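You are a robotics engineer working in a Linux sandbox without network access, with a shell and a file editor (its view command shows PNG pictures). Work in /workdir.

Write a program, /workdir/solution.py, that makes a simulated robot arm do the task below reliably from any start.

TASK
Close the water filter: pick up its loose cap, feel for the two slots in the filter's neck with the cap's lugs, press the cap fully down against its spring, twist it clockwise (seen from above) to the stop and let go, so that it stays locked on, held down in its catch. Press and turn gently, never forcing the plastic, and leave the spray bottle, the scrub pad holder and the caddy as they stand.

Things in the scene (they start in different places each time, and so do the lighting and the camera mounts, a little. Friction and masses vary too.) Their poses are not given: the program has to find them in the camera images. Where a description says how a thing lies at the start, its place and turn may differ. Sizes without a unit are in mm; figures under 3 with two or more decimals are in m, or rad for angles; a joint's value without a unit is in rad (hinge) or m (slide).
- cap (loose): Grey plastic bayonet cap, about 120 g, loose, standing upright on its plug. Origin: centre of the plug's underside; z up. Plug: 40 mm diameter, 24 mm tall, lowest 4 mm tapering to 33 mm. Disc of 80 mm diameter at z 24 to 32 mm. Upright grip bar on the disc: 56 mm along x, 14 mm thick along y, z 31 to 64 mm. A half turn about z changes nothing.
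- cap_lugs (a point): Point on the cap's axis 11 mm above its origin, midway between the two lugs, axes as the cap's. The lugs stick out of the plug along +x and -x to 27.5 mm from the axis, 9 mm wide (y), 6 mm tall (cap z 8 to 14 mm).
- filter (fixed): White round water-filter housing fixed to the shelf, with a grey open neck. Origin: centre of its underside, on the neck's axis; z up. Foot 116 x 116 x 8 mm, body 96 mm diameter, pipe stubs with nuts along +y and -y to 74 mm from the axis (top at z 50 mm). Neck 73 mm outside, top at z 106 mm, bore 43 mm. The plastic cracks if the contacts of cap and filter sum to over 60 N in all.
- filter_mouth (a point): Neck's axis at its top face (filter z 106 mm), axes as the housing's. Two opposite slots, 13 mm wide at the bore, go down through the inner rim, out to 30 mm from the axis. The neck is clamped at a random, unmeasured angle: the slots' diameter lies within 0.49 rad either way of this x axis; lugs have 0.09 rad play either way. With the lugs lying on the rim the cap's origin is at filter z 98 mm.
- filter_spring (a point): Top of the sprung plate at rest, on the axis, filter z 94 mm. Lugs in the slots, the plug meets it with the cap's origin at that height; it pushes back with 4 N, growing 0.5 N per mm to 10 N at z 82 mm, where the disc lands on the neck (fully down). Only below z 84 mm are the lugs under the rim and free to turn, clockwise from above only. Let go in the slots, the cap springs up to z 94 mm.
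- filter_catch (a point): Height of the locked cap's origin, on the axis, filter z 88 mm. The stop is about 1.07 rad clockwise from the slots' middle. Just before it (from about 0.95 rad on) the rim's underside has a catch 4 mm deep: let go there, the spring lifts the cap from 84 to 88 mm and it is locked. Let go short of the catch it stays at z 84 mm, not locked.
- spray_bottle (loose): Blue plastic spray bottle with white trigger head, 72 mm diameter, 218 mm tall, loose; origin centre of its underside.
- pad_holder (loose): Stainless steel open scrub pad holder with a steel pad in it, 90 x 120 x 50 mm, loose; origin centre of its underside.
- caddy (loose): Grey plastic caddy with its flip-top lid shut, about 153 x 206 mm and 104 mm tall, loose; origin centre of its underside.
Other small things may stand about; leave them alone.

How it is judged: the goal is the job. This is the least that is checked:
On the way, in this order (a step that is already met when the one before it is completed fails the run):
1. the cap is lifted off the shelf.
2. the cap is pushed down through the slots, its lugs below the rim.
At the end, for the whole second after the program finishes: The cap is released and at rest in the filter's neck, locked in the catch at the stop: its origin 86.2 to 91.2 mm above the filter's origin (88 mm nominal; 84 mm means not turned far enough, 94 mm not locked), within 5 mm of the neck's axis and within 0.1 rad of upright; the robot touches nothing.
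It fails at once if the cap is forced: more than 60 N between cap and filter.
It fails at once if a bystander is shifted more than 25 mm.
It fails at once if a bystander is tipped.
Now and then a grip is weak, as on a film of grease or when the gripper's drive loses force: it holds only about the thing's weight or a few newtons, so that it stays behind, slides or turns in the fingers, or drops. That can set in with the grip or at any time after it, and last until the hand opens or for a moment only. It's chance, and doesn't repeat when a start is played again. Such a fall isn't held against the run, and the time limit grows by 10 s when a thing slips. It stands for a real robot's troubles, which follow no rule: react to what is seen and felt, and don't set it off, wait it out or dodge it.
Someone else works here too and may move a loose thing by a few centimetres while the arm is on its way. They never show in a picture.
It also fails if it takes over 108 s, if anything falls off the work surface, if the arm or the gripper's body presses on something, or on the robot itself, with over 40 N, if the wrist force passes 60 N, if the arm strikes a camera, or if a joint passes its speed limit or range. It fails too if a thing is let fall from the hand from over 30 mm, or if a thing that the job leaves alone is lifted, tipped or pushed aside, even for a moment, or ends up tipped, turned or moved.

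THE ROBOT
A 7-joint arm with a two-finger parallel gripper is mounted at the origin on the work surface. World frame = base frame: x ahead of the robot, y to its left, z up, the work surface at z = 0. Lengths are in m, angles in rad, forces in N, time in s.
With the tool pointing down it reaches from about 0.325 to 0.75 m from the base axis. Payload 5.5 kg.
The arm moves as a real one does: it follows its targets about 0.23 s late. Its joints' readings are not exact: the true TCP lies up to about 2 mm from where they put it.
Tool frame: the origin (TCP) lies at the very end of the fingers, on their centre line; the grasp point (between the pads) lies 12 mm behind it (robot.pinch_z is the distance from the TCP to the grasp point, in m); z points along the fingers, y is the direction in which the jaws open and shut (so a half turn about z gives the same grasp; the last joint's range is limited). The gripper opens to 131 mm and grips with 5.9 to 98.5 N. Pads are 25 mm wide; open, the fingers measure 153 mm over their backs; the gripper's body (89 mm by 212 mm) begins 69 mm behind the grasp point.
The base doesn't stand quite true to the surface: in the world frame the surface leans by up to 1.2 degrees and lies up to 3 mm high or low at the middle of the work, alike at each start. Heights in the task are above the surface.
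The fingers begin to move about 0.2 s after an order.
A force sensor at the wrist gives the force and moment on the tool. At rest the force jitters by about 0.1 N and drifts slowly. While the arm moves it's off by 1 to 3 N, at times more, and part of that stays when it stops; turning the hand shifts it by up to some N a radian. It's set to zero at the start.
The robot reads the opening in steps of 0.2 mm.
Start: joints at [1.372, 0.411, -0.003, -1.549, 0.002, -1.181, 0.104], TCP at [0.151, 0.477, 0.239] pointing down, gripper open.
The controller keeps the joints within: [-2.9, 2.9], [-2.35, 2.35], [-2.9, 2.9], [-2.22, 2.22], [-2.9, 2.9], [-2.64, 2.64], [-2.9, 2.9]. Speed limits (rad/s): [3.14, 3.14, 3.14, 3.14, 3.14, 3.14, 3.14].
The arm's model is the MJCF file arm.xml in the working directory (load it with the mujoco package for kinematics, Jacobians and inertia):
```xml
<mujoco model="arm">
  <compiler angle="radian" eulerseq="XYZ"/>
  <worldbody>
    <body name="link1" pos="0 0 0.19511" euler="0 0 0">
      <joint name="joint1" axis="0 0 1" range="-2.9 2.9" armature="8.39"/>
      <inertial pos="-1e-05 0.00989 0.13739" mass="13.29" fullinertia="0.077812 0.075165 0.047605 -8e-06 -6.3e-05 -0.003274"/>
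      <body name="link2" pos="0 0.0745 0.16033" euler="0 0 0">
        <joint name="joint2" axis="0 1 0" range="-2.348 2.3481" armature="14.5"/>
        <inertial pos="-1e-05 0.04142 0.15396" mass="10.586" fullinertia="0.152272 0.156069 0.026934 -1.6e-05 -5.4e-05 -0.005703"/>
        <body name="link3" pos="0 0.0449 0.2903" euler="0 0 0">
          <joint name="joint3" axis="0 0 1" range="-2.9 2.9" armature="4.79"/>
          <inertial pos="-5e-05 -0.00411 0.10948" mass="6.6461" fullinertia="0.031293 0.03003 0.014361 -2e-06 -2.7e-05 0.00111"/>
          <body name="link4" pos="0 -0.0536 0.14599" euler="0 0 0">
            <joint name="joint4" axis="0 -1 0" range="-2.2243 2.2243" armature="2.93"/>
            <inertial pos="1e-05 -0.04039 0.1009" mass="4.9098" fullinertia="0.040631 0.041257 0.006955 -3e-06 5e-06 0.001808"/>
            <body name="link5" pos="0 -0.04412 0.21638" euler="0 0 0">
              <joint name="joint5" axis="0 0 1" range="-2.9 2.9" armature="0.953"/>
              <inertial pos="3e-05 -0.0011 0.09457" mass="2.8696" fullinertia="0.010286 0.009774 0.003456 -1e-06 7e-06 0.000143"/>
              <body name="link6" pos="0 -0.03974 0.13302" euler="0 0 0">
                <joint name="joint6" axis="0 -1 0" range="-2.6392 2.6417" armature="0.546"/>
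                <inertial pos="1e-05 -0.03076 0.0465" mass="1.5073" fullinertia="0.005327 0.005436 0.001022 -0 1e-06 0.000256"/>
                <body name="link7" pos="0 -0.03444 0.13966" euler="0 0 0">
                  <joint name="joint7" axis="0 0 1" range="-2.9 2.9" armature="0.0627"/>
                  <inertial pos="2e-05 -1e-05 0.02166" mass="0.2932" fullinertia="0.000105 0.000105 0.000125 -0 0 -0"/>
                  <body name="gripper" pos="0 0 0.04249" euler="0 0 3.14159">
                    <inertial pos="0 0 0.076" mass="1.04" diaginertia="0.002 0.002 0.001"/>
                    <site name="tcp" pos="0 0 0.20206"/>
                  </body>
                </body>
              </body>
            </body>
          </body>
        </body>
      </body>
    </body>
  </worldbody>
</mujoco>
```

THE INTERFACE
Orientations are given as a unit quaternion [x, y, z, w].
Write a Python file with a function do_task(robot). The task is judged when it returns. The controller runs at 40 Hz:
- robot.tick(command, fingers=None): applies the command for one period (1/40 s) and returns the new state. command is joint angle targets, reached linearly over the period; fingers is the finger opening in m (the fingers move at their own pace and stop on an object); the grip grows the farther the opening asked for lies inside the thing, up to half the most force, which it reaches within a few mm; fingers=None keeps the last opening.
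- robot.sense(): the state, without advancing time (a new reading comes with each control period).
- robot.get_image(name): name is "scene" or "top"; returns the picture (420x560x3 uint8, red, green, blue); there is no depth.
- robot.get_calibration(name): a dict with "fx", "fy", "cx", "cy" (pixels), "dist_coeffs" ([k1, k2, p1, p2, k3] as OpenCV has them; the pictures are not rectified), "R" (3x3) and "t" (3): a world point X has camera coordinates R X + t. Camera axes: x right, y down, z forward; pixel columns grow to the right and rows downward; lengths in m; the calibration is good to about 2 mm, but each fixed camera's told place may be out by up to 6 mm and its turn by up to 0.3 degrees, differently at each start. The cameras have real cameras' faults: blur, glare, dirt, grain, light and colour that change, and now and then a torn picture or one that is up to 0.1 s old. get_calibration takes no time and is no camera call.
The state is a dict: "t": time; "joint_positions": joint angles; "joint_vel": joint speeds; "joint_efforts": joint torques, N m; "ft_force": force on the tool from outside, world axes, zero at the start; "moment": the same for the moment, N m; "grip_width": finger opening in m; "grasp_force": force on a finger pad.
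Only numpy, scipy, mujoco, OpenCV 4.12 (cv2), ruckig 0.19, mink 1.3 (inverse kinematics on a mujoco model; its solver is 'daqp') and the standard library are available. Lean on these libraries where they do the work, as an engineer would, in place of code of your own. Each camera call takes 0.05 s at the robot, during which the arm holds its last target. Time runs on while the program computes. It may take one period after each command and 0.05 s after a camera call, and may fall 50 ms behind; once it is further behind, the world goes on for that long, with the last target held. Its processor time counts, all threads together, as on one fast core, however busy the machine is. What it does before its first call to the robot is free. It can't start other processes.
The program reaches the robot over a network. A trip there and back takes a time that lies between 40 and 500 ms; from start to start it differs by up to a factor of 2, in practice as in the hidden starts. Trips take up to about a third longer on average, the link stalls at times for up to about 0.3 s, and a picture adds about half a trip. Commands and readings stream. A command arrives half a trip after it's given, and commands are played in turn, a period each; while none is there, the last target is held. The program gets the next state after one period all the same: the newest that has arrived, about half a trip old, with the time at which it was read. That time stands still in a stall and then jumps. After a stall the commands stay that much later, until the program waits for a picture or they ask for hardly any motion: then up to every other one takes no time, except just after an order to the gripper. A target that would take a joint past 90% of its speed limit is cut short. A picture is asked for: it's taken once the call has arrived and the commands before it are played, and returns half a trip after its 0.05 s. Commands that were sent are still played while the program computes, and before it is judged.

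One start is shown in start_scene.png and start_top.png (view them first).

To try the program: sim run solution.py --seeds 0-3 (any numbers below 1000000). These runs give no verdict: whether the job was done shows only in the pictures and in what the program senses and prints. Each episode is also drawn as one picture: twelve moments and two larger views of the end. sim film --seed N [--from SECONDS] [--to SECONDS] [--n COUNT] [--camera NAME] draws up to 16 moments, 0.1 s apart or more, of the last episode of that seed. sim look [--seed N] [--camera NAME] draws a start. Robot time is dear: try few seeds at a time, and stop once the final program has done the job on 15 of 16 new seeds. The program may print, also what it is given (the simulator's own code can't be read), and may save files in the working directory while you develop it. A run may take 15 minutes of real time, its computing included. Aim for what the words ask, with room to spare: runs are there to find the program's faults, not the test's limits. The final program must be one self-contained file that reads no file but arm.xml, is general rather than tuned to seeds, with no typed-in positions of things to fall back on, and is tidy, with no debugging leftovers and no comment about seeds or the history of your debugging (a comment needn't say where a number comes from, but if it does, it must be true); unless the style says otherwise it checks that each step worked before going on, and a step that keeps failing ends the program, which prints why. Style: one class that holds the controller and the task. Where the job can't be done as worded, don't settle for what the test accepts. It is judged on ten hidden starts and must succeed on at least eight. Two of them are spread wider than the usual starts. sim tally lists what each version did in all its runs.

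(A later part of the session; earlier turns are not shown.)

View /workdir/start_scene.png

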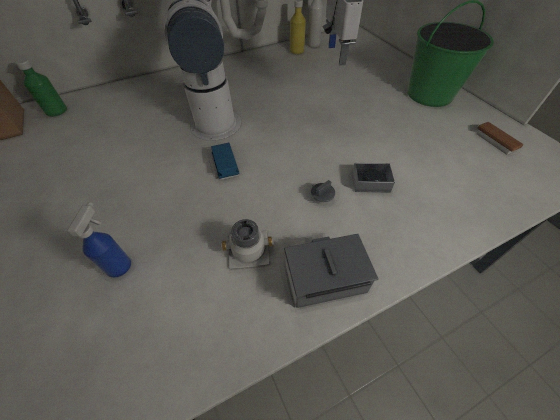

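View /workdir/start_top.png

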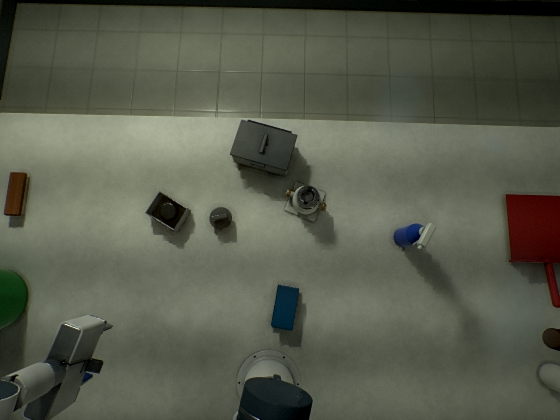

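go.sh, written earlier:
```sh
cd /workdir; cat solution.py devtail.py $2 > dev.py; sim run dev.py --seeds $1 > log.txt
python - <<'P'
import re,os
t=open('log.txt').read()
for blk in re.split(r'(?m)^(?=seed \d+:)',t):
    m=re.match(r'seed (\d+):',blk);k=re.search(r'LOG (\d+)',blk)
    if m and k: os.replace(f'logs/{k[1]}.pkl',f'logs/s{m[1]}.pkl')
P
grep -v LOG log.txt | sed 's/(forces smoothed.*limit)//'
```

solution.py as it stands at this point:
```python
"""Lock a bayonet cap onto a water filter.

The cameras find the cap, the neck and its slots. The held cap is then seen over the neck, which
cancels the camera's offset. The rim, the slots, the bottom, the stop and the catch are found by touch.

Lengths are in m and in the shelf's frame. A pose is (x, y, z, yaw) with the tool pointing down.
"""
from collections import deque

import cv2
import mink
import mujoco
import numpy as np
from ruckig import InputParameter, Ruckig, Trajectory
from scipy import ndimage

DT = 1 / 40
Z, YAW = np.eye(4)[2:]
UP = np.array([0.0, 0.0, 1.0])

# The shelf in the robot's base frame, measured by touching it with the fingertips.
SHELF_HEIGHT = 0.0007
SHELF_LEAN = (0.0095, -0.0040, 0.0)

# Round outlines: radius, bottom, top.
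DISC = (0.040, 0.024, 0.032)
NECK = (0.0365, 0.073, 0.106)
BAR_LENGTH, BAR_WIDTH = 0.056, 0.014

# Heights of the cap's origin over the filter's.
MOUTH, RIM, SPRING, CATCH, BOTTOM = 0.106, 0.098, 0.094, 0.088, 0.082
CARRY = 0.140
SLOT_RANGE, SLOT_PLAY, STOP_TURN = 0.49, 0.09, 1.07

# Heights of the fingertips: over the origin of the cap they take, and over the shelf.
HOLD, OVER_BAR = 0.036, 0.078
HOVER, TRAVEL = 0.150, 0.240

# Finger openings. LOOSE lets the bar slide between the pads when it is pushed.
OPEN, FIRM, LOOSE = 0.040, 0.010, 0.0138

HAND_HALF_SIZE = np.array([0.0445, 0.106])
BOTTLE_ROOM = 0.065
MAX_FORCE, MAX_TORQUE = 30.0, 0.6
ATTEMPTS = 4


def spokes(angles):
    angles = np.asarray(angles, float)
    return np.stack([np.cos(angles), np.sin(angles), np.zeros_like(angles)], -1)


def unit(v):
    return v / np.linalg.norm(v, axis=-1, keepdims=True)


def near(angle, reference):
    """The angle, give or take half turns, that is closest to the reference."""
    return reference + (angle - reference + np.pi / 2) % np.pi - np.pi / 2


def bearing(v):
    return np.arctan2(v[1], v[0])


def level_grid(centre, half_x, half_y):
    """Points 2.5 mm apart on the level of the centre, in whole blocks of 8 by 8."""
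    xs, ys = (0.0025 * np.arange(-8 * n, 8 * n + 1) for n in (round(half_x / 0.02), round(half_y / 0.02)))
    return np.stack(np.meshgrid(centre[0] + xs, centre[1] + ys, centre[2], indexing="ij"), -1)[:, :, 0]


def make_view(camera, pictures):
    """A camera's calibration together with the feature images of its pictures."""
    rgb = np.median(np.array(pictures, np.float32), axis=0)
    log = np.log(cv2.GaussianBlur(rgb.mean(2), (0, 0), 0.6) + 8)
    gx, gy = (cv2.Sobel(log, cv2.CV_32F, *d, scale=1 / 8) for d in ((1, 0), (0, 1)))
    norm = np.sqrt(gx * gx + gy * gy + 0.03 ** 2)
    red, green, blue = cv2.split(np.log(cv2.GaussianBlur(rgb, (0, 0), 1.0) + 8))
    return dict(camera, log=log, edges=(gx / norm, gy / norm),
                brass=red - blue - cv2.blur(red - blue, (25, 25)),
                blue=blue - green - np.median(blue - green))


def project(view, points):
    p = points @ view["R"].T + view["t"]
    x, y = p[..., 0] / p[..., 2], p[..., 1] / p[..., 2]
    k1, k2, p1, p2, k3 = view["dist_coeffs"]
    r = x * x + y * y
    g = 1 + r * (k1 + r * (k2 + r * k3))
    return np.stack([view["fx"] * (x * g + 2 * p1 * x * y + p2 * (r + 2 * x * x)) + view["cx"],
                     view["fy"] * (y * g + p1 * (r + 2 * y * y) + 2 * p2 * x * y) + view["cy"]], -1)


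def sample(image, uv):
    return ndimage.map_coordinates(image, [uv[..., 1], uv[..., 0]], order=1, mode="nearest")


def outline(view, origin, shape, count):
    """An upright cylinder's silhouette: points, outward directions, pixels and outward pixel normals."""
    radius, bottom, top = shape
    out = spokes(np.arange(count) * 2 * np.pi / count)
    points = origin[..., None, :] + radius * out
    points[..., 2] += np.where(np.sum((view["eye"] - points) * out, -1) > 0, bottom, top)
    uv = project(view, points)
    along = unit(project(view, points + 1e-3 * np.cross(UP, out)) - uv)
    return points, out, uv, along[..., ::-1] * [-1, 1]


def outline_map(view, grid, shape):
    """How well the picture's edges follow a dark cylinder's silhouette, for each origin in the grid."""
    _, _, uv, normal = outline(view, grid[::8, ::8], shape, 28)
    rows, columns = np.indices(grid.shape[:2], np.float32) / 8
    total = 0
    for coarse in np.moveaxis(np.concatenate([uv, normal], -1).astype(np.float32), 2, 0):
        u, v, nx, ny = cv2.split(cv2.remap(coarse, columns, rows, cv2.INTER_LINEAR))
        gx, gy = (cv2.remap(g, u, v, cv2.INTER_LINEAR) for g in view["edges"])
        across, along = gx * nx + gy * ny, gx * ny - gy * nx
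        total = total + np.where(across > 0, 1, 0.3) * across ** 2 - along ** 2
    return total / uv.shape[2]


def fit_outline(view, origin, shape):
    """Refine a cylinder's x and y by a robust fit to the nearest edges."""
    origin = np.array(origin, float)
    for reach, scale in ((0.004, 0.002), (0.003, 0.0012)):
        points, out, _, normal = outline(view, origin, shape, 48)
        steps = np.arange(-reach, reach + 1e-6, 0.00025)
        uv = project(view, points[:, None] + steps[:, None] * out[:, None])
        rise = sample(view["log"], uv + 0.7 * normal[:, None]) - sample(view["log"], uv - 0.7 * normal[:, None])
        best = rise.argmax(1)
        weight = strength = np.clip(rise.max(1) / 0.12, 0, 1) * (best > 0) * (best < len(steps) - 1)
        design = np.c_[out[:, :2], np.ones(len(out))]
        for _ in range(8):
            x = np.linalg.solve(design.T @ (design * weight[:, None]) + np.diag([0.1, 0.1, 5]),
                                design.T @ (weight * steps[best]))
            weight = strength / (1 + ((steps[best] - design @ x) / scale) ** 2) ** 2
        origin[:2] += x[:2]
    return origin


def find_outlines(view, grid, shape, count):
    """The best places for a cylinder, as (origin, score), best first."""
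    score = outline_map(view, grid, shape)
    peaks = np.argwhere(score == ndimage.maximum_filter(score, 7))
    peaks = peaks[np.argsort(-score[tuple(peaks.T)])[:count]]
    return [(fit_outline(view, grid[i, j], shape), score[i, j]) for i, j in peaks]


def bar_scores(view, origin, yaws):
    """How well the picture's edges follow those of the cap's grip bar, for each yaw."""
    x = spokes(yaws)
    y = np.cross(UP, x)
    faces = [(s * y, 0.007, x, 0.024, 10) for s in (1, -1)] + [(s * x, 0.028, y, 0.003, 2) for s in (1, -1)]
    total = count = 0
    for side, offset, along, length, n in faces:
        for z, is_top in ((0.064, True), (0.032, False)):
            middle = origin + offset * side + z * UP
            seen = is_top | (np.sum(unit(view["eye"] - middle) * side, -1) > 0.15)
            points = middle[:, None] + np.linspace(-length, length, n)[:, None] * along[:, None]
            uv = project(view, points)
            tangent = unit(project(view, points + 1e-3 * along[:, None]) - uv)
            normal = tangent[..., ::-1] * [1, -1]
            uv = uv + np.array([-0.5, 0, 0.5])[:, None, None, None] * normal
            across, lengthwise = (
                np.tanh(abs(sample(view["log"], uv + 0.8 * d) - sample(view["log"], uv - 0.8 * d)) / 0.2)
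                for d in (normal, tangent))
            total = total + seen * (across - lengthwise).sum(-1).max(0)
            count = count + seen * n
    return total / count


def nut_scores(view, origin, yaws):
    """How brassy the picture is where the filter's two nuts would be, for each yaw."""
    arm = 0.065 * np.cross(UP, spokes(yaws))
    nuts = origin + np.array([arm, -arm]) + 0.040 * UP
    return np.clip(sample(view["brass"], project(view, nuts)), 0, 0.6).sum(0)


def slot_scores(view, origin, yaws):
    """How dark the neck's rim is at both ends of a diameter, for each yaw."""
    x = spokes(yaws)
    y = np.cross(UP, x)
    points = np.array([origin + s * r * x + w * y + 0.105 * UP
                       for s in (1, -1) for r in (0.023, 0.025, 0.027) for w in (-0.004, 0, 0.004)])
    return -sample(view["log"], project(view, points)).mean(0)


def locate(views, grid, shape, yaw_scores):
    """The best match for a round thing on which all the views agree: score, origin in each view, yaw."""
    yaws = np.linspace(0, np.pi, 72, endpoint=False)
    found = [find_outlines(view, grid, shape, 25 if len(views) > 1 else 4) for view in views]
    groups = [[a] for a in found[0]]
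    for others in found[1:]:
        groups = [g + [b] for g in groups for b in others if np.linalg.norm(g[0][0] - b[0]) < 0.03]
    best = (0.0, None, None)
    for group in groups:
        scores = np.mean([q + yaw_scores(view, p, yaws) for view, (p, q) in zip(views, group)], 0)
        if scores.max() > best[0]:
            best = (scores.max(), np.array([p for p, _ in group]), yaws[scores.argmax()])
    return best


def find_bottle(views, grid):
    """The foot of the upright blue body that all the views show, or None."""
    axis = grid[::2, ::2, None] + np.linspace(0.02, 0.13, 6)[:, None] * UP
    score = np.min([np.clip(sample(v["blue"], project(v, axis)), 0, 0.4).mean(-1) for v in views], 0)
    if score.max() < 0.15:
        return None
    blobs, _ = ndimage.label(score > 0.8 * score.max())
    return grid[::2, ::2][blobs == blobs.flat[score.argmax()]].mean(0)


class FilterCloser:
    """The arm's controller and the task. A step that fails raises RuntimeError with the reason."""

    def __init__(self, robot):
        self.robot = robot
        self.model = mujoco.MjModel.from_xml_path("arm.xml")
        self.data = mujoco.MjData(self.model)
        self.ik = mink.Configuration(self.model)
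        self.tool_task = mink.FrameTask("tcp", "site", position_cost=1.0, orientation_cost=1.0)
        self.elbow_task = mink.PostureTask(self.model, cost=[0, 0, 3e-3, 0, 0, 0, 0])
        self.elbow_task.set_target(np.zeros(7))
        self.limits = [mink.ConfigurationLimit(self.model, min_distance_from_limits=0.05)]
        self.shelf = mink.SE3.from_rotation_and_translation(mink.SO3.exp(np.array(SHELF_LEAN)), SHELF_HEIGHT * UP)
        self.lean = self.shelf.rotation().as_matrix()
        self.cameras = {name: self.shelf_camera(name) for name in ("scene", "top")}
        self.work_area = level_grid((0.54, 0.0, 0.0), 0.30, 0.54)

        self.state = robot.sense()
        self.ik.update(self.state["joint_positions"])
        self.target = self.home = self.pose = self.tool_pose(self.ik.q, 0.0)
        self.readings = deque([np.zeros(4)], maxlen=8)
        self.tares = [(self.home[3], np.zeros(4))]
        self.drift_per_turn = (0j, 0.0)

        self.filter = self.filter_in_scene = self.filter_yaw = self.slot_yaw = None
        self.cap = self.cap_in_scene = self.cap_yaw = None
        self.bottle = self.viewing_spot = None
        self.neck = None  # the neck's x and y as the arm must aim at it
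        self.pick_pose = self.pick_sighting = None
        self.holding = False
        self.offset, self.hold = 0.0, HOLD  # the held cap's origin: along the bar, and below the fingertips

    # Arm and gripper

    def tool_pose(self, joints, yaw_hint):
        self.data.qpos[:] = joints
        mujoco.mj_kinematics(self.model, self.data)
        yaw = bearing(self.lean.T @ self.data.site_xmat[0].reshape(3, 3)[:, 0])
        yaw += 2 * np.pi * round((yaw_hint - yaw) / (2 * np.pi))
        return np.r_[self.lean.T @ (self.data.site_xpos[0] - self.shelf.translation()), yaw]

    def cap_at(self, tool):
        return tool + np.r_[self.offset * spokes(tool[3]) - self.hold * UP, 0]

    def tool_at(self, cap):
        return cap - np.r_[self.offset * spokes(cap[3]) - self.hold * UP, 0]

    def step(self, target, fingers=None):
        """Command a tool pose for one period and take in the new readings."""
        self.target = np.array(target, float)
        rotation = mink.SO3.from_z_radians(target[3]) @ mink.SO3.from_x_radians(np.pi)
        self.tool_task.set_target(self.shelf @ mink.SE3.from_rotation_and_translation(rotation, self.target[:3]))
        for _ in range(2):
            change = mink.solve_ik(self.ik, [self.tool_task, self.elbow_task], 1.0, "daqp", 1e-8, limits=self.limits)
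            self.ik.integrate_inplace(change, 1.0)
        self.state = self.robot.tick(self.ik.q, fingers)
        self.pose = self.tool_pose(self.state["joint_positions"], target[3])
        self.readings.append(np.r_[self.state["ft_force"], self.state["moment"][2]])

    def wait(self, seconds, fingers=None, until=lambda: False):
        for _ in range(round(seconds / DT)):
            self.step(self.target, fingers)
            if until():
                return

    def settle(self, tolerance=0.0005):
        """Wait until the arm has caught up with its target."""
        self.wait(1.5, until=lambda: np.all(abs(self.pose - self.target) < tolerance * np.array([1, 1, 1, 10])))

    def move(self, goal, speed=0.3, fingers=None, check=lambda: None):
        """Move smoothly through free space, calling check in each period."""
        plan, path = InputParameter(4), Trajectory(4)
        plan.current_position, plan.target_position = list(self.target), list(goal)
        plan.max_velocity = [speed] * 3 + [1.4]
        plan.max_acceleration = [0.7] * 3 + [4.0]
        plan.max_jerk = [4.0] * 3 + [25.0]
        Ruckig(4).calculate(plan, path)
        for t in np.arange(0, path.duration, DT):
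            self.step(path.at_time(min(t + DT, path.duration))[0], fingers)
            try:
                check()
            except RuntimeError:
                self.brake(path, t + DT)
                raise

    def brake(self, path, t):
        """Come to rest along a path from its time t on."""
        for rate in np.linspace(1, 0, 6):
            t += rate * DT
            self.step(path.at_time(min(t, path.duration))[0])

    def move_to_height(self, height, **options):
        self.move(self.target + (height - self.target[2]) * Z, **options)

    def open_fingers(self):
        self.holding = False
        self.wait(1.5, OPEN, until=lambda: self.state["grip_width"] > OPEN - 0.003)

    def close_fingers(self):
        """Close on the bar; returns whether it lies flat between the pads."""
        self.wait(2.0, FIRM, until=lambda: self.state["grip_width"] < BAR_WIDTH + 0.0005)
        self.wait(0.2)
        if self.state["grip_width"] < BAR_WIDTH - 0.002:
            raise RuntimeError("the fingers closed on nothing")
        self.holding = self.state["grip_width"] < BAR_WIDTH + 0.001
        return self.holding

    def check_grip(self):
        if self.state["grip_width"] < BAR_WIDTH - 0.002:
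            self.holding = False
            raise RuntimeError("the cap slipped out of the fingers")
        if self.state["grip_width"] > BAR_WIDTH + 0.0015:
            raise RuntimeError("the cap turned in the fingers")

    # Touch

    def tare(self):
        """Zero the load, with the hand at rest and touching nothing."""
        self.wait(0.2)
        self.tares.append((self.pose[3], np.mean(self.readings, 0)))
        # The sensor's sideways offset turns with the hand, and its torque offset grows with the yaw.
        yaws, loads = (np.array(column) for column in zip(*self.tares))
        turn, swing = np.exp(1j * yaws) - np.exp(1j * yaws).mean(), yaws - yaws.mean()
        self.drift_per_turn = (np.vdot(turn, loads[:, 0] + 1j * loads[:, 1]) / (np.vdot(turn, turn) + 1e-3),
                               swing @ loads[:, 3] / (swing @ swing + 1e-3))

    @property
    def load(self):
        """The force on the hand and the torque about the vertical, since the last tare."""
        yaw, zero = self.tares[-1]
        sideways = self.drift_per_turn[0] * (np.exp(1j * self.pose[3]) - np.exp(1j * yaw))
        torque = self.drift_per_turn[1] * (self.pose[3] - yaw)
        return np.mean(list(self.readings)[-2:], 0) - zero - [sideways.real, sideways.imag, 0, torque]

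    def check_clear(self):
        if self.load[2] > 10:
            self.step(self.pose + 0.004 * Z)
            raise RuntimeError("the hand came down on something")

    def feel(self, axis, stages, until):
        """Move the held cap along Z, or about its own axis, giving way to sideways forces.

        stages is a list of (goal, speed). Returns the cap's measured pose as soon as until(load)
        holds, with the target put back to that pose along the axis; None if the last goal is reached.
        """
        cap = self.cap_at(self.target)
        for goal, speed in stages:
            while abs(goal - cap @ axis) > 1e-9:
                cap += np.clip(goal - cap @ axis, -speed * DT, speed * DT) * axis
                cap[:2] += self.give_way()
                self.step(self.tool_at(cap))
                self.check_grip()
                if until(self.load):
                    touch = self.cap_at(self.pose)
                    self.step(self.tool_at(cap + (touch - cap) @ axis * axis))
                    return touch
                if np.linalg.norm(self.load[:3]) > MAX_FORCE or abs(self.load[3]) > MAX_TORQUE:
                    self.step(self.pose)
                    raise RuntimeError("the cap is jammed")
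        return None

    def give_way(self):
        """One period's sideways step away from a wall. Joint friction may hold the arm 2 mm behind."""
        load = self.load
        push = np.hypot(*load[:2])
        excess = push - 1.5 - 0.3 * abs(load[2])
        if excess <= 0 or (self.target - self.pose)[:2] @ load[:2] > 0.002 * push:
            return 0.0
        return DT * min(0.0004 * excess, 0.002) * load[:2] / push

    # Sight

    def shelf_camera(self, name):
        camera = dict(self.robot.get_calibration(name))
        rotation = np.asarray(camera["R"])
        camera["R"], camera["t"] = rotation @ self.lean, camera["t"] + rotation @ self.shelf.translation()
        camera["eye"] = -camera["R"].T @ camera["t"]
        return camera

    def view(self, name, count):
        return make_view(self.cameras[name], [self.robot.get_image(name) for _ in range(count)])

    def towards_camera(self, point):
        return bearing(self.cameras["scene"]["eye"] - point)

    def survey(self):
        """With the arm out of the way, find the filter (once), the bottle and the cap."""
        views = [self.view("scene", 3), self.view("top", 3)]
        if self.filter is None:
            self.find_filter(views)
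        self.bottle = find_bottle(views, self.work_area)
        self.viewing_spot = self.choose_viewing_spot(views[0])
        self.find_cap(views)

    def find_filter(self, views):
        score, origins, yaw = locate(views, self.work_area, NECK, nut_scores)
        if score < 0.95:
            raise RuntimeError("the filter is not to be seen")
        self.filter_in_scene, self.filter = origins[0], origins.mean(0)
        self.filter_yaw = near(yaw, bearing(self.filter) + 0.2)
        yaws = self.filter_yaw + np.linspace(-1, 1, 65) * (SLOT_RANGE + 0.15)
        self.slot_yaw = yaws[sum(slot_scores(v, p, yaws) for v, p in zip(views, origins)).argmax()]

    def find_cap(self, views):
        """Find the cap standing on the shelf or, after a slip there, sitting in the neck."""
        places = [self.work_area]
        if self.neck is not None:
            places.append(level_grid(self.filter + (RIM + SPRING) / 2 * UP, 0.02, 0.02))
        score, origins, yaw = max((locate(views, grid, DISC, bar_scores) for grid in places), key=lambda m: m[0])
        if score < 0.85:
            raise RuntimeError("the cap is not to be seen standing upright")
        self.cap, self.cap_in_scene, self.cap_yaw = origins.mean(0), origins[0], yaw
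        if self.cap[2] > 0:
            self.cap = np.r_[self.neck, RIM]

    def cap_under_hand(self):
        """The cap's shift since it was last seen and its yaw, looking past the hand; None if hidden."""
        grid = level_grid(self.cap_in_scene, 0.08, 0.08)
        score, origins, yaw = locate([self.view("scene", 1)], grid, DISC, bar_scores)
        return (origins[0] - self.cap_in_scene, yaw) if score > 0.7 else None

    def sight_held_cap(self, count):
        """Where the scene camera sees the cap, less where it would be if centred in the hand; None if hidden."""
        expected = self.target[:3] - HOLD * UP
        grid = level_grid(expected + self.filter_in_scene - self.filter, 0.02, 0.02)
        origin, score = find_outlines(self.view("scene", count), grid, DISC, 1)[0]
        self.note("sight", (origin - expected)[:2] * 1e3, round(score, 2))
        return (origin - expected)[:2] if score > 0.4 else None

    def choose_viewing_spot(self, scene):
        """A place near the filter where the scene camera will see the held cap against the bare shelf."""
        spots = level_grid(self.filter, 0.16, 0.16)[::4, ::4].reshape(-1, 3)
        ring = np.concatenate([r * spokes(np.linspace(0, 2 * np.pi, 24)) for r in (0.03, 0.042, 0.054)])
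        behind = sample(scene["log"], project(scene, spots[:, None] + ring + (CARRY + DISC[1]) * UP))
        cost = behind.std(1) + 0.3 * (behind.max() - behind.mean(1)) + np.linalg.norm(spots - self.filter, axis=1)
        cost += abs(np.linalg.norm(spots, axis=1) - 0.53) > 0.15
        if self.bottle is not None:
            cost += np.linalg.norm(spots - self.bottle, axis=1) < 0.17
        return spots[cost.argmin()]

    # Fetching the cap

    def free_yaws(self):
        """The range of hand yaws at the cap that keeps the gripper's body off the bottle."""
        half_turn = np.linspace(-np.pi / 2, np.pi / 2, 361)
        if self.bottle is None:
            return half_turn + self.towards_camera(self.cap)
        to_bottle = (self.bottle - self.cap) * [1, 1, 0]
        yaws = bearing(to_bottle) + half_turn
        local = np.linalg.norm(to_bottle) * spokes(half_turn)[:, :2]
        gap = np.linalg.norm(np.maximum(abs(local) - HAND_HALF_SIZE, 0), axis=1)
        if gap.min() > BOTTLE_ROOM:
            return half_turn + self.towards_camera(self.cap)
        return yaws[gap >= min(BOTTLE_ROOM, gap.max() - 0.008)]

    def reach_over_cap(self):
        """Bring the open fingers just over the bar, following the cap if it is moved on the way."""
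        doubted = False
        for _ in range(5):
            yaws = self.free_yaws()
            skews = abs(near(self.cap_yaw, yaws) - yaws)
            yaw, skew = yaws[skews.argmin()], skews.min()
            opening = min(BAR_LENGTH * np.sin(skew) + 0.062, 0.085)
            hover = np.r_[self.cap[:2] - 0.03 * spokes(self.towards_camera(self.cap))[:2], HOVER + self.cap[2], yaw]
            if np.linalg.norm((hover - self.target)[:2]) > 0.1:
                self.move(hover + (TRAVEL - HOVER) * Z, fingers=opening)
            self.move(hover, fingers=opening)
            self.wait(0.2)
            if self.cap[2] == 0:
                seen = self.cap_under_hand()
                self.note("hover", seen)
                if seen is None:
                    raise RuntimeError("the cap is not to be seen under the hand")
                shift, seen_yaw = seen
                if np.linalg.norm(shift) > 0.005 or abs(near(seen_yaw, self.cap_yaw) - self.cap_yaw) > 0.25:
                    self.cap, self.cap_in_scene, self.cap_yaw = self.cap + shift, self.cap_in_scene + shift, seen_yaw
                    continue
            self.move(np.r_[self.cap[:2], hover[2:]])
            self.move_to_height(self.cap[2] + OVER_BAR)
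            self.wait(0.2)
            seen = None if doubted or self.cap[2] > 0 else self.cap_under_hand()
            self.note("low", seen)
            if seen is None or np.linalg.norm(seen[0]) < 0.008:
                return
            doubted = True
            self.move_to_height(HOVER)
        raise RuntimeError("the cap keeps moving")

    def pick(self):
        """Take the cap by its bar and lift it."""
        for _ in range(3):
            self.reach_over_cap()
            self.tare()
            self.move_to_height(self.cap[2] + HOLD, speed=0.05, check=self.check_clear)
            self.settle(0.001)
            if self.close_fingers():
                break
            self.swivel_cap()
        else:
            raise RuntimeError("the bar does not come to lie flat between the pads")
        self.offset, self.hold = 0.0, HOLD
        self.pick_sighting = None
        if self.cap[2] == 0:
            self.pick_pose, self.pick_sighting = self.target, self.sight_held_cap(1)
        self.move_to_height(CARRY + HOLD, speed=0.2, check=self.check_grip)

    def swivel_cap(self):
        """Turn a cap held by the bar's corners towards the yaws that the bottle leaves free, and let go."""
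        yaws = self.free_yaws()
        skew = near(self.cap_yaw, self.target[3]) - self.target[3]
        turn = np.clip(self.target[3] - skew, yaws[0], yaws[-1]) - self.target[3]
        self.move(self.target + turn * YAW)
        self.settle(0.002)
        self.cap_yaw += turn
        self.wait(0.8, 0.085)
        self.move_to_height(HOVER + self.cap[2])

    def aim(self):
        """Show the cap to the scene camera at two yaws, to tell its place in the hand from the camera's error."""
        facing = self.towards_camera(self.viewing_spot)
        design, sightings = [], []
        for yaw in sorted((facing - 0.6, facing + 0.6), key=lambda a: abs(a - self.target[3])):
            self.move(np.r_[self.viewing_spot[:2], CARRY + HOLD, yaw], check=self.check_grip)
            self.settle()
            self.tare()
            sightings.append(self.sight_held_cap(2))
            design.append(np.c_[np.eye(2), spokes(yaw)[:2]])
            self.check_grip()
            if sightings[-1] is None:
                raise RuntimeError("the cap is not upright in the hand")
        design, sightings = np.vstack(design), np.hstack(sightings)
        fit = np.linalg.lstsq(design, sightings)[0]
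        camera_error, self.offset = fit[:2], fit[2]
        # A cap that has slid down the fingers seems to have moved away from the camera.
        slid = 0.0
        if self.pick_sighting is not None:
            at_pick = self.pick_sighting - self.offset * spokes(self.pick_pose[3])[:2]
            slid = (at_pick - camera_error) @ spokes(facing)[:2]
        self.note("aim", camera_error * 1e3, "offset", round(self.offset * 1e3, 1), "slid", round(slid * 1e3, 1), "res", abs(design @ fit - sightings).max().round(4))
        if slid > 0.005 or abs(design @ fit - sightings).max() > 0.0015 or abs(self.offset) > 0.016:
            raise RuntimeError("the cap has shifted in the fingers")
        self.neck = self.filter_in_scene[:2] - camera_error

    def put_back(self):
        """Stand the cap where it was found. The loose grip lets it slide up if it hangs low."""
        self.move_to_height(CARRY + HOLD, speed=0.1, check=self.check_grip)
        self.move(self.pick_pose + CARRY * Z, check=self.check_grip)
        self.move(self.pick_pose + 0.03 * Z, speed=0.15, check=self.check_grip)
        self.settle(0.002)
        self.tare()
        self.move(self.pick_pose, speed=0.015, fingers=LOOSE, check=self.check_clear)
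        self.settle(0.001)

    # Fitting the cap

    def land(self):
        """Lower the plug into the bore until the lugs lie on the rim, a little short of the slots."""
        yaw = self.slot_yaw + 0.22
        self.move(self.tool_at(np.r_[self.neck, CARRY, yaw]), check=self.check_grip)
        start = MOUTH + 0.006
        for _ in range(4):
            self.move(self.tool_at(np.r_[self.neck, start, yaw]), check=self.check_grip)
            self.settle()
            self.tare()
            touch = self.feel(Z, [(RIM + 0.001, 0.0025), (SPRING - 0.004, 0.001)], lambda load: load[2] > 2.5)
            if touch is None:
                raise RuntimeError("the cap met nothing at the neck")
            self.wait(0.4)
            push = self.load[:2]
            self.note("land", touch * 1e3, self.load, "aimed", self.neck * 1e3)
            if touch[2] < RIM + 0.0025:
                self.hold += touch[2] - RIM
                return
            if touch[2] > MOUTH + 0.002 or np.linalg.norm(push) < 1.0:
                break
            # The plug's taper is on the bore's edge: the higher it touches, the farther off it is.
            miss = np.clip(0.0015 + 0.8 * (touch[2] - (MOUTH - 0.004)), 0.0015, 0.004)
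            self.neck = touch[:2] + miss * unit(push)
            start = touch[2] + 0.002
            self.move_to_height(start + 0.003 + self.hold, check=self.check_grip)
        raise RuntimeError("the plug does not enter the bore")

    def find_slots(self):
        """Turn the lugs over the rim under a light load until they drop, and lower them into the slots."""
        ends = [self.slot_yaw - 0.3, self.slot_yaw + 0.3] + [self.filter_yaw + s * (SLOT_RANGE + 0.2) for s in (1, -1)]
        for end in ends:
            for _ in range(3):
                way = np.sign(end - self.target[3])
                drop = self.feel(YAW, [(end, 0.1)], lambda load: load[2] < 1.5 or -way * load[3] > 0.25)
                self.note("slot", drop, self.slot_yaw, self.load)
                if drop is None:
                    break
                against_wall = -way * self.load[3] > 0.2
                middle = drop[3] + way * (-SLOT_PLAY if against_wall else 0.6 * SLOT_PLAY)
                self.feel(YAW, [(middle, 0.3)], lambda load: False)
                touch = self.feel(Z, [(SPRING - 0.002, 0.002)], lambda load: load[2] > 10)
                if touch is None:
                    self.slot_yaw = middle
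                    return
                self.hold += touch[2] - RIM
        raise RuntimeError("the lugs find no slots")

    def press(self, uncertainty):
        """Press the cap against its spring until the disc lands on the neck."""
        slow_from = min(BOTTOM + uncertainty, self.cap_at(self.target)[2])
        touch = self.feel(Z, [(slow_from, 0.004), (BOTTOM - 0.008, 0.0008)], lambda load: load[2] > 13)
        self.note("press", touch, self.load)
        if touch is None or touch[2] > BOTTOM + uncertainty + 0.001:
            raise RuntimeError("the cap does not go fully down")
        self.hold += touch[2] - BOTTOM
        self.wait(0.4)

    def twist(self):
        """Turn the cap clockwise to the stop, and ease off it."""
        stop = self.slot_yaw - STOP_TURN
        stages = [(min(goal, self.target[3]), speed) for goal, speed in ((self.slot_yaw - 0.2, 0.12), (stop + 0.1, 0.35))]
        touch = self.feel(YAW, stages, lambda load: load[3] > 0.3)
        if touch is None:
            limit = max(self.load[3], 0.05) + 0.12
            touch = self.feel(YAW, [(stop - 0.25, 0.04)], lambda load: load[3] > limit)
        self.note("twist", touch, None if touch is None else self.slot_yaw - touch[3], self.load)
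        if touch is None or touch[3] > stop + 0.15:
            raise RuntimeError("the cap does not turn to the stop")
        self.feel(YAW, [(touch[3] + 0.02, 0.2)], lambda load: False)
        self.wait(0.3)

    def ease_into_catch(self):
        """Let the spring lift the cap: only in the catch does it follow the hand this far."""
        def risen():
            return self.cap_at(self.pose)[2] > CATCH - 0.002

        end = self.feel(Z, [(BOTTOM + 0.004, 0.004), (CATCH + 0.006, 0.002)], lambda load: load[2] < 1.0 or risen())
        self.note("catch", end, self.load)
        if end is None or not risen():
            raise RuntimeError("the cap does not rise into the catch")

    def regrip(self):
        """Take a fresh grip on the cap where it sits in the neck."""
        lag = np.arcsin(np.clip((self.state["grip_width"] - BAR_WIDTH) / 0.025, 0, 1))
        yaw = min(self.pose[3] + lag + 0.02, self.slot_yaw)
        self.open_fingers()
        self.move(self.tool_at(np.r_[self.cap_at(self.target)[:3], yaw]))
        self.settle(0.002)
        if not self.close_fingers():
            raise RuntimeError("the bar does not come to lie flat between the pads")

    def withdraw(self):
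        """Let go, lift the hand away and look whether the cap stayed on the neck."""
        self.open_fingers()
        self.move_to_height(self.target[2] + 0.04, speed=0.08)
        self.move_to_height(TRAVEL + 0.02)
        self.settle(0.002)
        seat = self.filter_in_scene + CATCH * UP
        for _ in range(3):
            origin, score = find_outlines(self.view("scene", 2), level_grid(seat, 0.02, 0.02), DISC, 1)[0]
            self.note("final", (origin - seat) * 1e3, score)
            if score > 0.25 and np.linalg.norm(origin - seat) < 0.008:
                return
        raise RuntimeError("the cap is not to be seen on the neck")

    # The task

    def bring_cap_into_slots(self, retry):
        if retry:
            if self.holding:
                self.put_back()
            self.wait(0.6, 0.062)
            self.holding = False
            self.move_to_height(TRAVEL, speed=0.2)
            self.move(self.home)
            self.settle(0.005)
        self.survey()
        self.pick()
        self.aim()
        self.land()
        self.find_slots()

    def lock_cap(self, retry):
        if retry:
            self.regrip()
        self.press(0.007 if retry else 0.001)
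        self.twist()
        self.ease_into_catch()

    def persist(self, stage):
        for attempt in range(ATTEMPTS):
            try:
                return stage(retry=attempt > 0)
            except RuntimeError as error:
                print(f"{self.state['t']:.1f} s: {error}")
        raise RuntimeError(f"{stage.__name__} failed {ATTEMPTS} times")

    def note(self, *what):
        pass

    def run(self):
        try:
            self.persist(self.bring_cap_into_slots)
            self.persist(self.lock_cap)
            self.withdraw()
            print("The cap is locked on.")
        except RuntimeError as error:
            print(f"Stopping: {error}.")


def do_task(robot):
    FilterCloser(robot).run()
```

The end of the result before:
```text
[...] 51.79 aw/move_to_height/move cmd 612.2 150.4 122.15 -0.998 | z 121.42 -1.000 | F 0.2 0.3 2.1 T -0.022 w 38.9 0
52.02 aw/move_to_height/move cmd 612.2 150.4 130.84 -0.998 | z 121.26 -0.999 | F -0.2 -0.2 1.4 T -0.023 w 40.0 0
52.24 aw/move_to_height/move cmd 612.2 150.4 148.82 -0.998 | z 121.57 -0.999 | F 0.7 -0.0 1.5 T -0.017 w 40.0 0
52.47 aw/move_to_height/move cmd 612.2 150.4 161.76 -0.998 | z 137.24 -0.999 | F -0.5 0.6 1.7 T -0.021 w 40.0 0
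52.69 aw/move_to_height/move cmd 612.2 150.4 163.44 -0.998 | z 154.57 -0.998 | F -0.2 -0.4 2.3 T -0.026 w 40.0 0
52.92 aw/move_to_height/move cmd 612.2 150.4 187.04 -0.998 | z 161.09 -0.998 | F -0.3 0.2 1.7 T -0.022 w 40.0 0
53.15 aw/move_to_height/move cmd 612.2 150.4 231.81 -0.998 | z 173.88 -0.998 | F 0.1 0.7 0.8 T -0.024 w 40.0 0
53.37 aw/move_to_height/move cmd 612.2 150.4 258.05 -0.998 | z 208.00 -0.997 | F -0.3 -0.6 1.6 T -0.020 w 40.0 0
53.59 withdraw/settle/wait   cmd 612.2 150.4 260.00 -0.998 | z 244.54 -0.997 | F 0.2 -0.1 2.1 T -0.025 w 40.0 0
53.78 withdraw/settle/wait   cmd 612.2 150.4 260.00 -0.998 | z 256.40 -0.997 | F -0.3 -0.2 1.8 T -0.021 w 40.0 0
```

```bash
cd /workdir; python - <<'E'
s=open('solution.py').read()
def rep(a,b):
    global s
    assert s.count(a)==1,a
    s=s.replace(a,b)
rep("(-SLOT_PLAY if against_wall else 0.6 * SLOT_PLAY)","(-SLOT_PLAY if against_wall else SLOT_PLAY)")
rep('''                way = np.sign(end - self.target[3])
''','''                way = np.sign(end - self.target[3])
                self.step(self.tool_at(np.r_[self.cap_at(self.target)[:2], RIM - 0.0004, self.target[3]]))
''')
rep("(stop + 0.1, 0.35)","(stop + 0.08, 0.35)")
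rep("[(stop - 0.25, 0.04)]","[(stop - 0.25, 0.035)]")
rep("[(BOTTOM + 0.004, 0.004), (CATCH + 0.006, 0.002)]","[(BOTTOM + 0.004, 0.005), (CATCH + 0.008, 0.0025)]")
open('solution.py','w').write(s)
E
bash go.sh 2-9
```

```text
seed 2: ran (54.62 s, 0.54 s of it while the program computed)
  peaks : {'wrist_N': 16.13, 'joint_speed': 0.41}; upsets: ['cap was moved 19 mm at 4.6 s']
  printed:
    4.9 hover (array([ 0.0168, -0.0093,  0.    ]), np.float64(2.574360646691636))
    5.9 hover (array([-0.0001, -0.    ,  0.    ]), np.float64(2.574360646691636))
    7.8 low (array([-0.0002, -0.0001,  0.    ]), np.float64(2.574360646691636))
    10.5 sight [-2.9807  3.0171] 0.58
    15.6 sight [4.458  4.6077] 0.66
    18.3 sight [1.644  4.4872] 0.69
    18.3 aim [3.1195 4.5481] offset -0.1 slid -6.0 res 0.0014
    28.5 land [ 403.1076 -237.584    98.028   -96.3354] [-0.6789 -0.2557  6.6072  0.0046] aimed [ 403.1816 -237.423 ]
    30.6 slot [ 0.403  -0.2375  0.0974 -0.2648] -0.31633231299858167 [ 1.2354 -2.2814  0.1831 -0.0141]
    38.2 press [ 0.4038 -0.2381  0.082  -0.3549] [ 0.8071  1.1474 13.6855  0.0083]
    45.7 twist [ 0.404  -0.2384  0.082  -1.4331] 1.078318343882952 [ 1.4729 -0.9976 12.9539  0.2229]
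    49.1 catch [ 0.4034 -0.2377  0.086  -1.4134] [ 4.8267 -0.8285  5.7175  0.1087]
    51.8 final [-10.9641   0.6051   0.    ] 0.5887129549508765
    51.8 final [-11.1389   0.4863   0.    ] 0.5843510996692203
    51.8 final [-11.1262   0.4309   0.    ] 0.5913542104644876
    Stopping: the cap is not to be seen on the neck.
seed 3: ran (54.53 s, 0.54 s of it while the program computed)
  peaks : {'wrist_N': 28.2, 'joint_speed': 0.44}; upsets: ['cap was moved 25 mm at 4.6 s']
  printed:
    6.1 hover (array([-0.0127,  0.0212,  0.    ]), np.float64(2.443460952792061))
    7.2 hover (array([-0.0003, -0.    ,  0.    ]), np.float64(2.443460952792061))
    9.2 low (array([-0.0036,  0.0004,  0.    ]), np.float64(2.443460952792061))
    12.2 sight [-9.4402 -2.6453] 0.59
    16.1 sight [ 3.8995 -0.943 ] 0.69
    19.0 sight [ 2.8856 -2.4627] 0.7
    19.0 aim [ 4.5118 -2.4308] offset -1.6 slid -10.0 res 0.0
    29.1 land [521.0925 118.7383  97.9765 -73.4998] [-1.8674  0.6278  7.1392  0.0028] aimed [521.0725 118.8944]
    30.6 slot [ 0.5209  0.1187  0.0975 -0.184 ] -0.2927335374002836 [0.0489 0.433  1.2465 0.0133]
    38.4 press [ 0.5213  0.119   0.082  -0.2739] [-1.6602  1.221  13.4343  0.0137]
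    45.9 twist [ 0.5221  0.1191  0.0819 -1.3517] 1.0777466880169786 [-2.1837  0.6403 27.6627  0.2525]
    49.7 catch [ 0.5207  0.119   0.086  -1.3334] [4.7251 0.8257 6.6574 0.0829]
    52.5 final [ 0.1319 -0.1658  0.    ] 0.5072380823217307
    The cap is locked on.
seed 4: ran (55.86 s, 0.53 s of it while the program computed)
  peaks : {'wrist_N': 20.15, 'joint_speed': 0.44}
  printed:
    6.4 hover (array([-0.0002, -0.0003,  0.    ]), np.float64(1.3962634015954636))
    8.4 low (array([-0.0003, -0.0002,  0.    ]), np.float64(1.48352986419518))
    11.4 sight [-10.3676   2.3524] 0.58
    15.6 sight [-8.0457 -0.3333] 0.73
    18.5 sight [-7.8651  1.655 ] 0.7
    18.5 aim [-9.3414  1.0389] offset 1.7 slid -1.5 res 0.0002
    29.1 land [ 509.8559 -145.729    97.8287 -280.2638] [-1.1359  0.656   7.0743 -0.0005] aimed [ 509.8231 -145.6465]
    30.5 slot [ 0.5097 -0.1457  0.0972 -0.3696] -0.4999655442984401 [ 0.6744  0.477  -0.5047 -0.0059]
    38.4 press [ 0.5099 -0.1459  0.082  -0.4599] [-1.2651  1.017  13.5017  0.0261]
    45.8 twist [ 0.5085 -0.1469  0.082  -1.5349] 1.0752965340912541 [-2.2781  2.0761 20.1746  0.1963]
    49.6 catch [ 0.5074 -0.1467  0.086  -1.5199] [ 3.1418 -1.1909  7.1885  0.0129]
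    52.4 final [-9.2983  0.1544  0.    ] 0.5946922870934941
    52.4 final [-9.3748  0.2346  0.    ] 0.5925266049536211
    52.4 final [-9.3382  0.0369  0.    ] 0.5890683062565846
    Stopping: the cap is not to be seen on the neck.
seed 5: ran (116.59 s, 1.48 s of it while the program computed)
  peaks : {'wrist_N': 13.11, 'joint_speed': 0.44}
  printed:
    6.0 hover (array([0., 0., 0.]), np.float64(2.0943951023931953))
    8.0 low (array([-0.0066,  0.0085,  0.    ]), np.float64(2.050761871093337))
    10.0 hover (array([-0.0002,  0.0001,  0.    ]), np.float64(2.0943951023931953))
    12.0 low None
    14.5 sight [ 12.9586 -10.8847] 0.44
    18.7 sight [-0.5423 -2.6955] 0.71
    21.5 sight [-0.4743 -2.7925] 0.73
    21.5 aim [-0.4644 -2.7617] offset -0.1 slid 15.5 res 0.0
    21.5 s: the cap has shifted in the fingers
    38.3 hover (array([-0.0036,  0.0082,  0.    ]), np.float64(2.007128639793479))
    39.3 hover (array([ 0.0035, -0.0083,  0.    ]), np.float64(2.050761871093337))
    40.2 hover (array([-0.0042,  0.0083,  0.    ]), np.float64(1.9634954084936207))
    41.3 hover (array([ 0.004 , -0.0083,  0.    ]), np.float64(2.050761871093337))
    42.3 hover (array([-0.0035,  0.0075,  0.    ]), np.float64(2.007128639793479))
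    42.3 s: the cap keeps moving
    52.4 hover (array([-0.0002,  0.0002,  0.    ]), np.float64(2.007128639793479))
    54.5 low (array([0.001, 0.   , 0.   ]), np.float64(2.0943951023931953))
    57.5 sight [ 8.4575 -7.9189] 0.43
    61.5 sight [-0.5566 -2.6801] 0.72
    64.3 sight [ 0.0839 -2.7011] 0.7
    64.3 aim [-0.3851 -2.6309] offset 0.2 slid 10.0 res 0.0003
    64.3 s: the cap has shifted in the fingers
    81.2 hover (array([ 0.0086, -0.0031,  0.    ]), np.float64(2.050761871093337))
    82.1 hover (array([-0.0016,  0.0006,  0.    ]), np.float64(2.0943951023931953))
    84.1 low None
    87.1 sight [ 5.7107 -5.7627] 0.43
    91.3 sight [ 1.8779 -2.8929] 0.66
    94.2 sight [ 1.6496 -5.4423] 0.67
    94.2 aim [ 3.4257 -4.8354] offset -2.2 slid 4.1 res 0.0003
    101.0 land [514.34    24.8992 106.9385 418.5982] [ 4.4565 -2.3964  1.1414  0.0061] aimed [513.7907  25.2472]
    106.0 land [517.8487  23.0148 102.801  418.2276] [-2.2852  0.9126 10.171  -0.0155] aimed [517.8629  23.0048]
    109.7 land [516.1057  23.9056 102.7091 418.1487] [-1.3932  1.1134 12.6867 -0.0466] aimed [515.8606  23.8087]
    114.7 land [515.1198  24.8649 102.4133 418.1513] [-3.2999  1.1632 13.485  -0.0832] aimed [514.4907  25.1962]
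    115.1 s: the plug does not enter the bore
    Stopping: bring_cap_into_slots failed 4 times.
seed 6: stopped at 108.01 s: out of time (108.01 s, 1.37 s of it while the program computed)
  peaks : {'wrist_N': 2.79, 'joint_speed': 0.52}
  printed:
    6.0 hover (array([-0.0001,  0.0002,  0.    ]), np.float64(1.4398966328953218))
    8.0 low (array([-0.0002, -0.    ,  0.    ]), np.float64(1.48352986419518))
    10.8 sight [ 3.6762 -7.2242] 0.52
    15.3 sight [1.7188 0.5665] 0.68
    18.1 sight [1.6286 1.3365] 0.71
    18.1 aim [1.2104 1.1356] offset 0.6 slid 5.2 res 0.0002
    18.1 s: the cap has shifted in the fingers
    35.6 hover (array([0.0001, 0.0002, 0.    ]), np.float64(1.48352986419518))
    37.5 low (array([0.0002, 0.0004, 0.    ]), np.float64(1.48352986419518))
    40.4 sight [  2.0882 -11.7148] 0.58
    44.0 sight [1.4783 0.9664] 0.67
    46.6 sight [1.4276 0.5462] 0.7
    46.6 aim [1.7308 0.6459] offset -0.4 slid 5.0 res 0.0001
    46.6 s: the cap has shifted in the fingers
    64.5 hover (array([0.0002, 0.0001, 0.    ]), np.float64(1.4398966328953218))
    66.5 low (array([0.0008, 0.0006, 0.    ]), np.float64(1.4398966328953218))
    69.5 sight [  0.8807 -15.2122] 0.61
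    73.0 sight [1.5292 1.082 ] 0.67
    75.8 sight [0.5416 0.5427] 0.71
    75.8 aim [1.6235 0.5786] offset -0.8 slid 5.3 res 0.0003
    75.8 s: the cap has shifted in the fingers
    93.2 hover (array([-0.0002, -0.0001,  0.    ]), np.float64(1.4398966328953218))
    95.4 low (array([-0.0026, -0.0159,  0.    ]), np.float64(1.2653637076958888))
    97.3 hover (array([-0.0003,  0.0001,  0.    ]), np.float64(1.4398966328953218))
    99.2 low None
    101.8 sight [  0.3033 -14.7095] 0.59
    105.5 sight [1.2549 0.7169] 0.67
seed 7: ran (67.88 s, 0.8 s of it while the program computed)
  peaks : {'wrist_N': 18.48, 'joint_speed': 0.43}
  printed:
    5.7 hover (array([ 0.0004, -0.0004,  0.    ]), np.float64(1.9634954084936207))
    7.6 low (array([ 0.0002, -0.    ,  0.    ]), np.float64(2.050761871093337))
    10.4 sight [-4.3184  1.8839] 0.73
    11.8 s: the cap slipped out of the fingers
    21.4 hover (array([-0.0003, -0.    ,  0.    ]), np.float64(2.007128639793479))
    23.4 low (array([-0.0004,  0.    ,  0.    ]), np.float64(1.9634954084936207))
    26.3 sight [-4.2156  2.1116] 0.73
    30.7 sight [-0.7785  0.3558] 0.77
    33.4 sight [1.8922 3.4516] 0.76
    33.4 aim [-1.8078  3.7228] offset 3.6 slid -4.1 res 0.0001
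    43.1 land [ 498.7942  187.981    98.0343 -188.8799] [-1.6864 -0.2384  6.1188  0.0017] aimed [498.354  188.5668]
    44.5 slot [ 0.4987  0.1877  0.0972 -0.2617] -0.40906585039886595 [ 0.2471  0.2676  0.4751 -0.0172]
    52.1 press [ 0.4991  0.1879  0.0821 -0.3517] [-1.0552  0.6145 13.2018  0.0064]
    59.2 twist [ 0.4993  0.187   0.082  -1.4174] 1.065777304516342 [ 2.5235 -1.6606 17.8347  0.1952]
    63.0 catch [ 0.499   0.1873  0.086  -1.3977] [4.7882 0.4214 6.9851 0.076 ]
    65.9 final [ 0.334  -1.7788  0.    ] 0.5808507326301618
    The cap is locked on.
seed 8: ran (55.2 s, 0.56 s of it while the program computed)
  peaks : {'wrist_N': 19.28, 'joint_speed': 0.44}; upsets: ['cap was moved 16 mm at 5.3 s']
  printed:
    5.5 hover (array([0.0105, 0.0129, 0.    ]), np.float64(2.5307274153917776))
    6.5 hover (array([-0.    ,  0.0001,  0.    ]), np.float64(2.5307274153917776))
    8.5 low (array([ 0.0003, -0.0001,  0.    ]), np.float64(2.5307274153917776))
    11.5 sight [-0.566  -2.3142] 0.56
    15.9 sight [3.4472 2.2047] 0.62
    18.9 sight [ 3.036  -4.7735] 0.67
    18.9 aim [ 8.3427 -1.5664] offset -6.2 slid -3.6 res 0.0
    29.3 land [ 532.9147 -178.9277   97.9747  525.4365] [-0.4711  0.8064  6.6205 -0.0075] aimed [ 532.7614 -178.8577]
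    30.8 slot [ 0.5324 -0.1786  0.097   0.4252] 0.30543261909900776 [ 0.7177 -0.3952 -0.0447 -0.0114]
    38.7 press [ 0.5331 -0.1789  0.082   0.3353] [-0.2456  1.615  13.2967  0.0033]
    46.2 twist [ 0.5327 -0.1783  0.082  -0.7441] 1.0793284084077155 [-1.3489 -0.6215 19.5623  0.2235]
    50.2 catch [ 0.5315 -0.1779  0.086  -0.7253] [ 3.7079 -2.2799  6.6645  0.0257]
    53.1 final [0.1596 0.8145 0.    ] 0.5510748343218633
    The cap is locked on.
seed 9: ran (60.85 s, 0.52 s of it while the program computed)
  peaks : {'wrist_N': 32.21, 'joint_speed': 0.45}; upsets: ['cap was moved 22 mm at 5.7 s']
  printed:
    5.9 hover (array([-0.0188, -0.0107,  0.    ]), np.float64(0.8290313946973065))
    6.9 hover (array([0.0002, 0.    , 0.    ]), np.float64(0.8290313946973065))
    8.9 low (array([ 0.    , -0.0003,  0.    ]), np.float64(3.0106929596902186))
    11.8 sight [-5.8996  0.979 ] 0.55
    16.6 sight [-7.253   1.9761] 0.6
    19.4 sight [-4.4705  6.234 ] 0.59
    19.4 aim [-2.671   2.2038] offset -4.5 slid -1.2 res 0.0001
    30.4 land [447.8598 160.6273  97.9125 468.5952] [-1.808   0.8584  7.5151 -0.0077] aimed [447.8467 160.6325]
    31.9 slot [0.4474 0.1607 0.0972 0.3554] 0.24906585039886595 [ 0.4894 -0.2051 -0.2664 -0.01  ]
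    39.5 press [0.4481 0.1605 0.082  0.2651] [-1.5932 -0.0704 13.3114  0.026 ]
    44.1 s: the cap is jammed
    51.1 press [ 0.4501  0.1611  0.0791 -0.6154] [-5.7843  0.181  13.601   0.035 ]
    52.8 twist [ 0.4502  0.1611  0.0819 -0.7398] 1.005169656960197 [-5.9848 -0.9261 17.0395  0.2387]
    56.0 catch [ 0.4491  0.1605  0.086  -0.7198] [1.9537 0.2634 7.1734 0.0037]
    58.9 final [ 2.4919 -0.8573  0.    ] 0.5262843728076925
    The cap is locked on.
seed 2 drawn, picture: /workdir/pics/film_27_2.png
seed 3 drawn, picture: /workdir/pics/film_27_3.png
seed 4 drawn, picture: /workdir/pics/film_27_4.png
seed 5 drawn, picture: /workdir/pics/film_27_5.png
seed 6 drawn, picture: /workdir/pics/film_27_6.png
seed 7 drawn, picture: /workdir/pics/film_27_7.png
seed 8 drawn, picture: /workdir/pics/film_27_8.png
seed 9 drawn, picture: /workdir/pics/film_27_9.png
8 run
```

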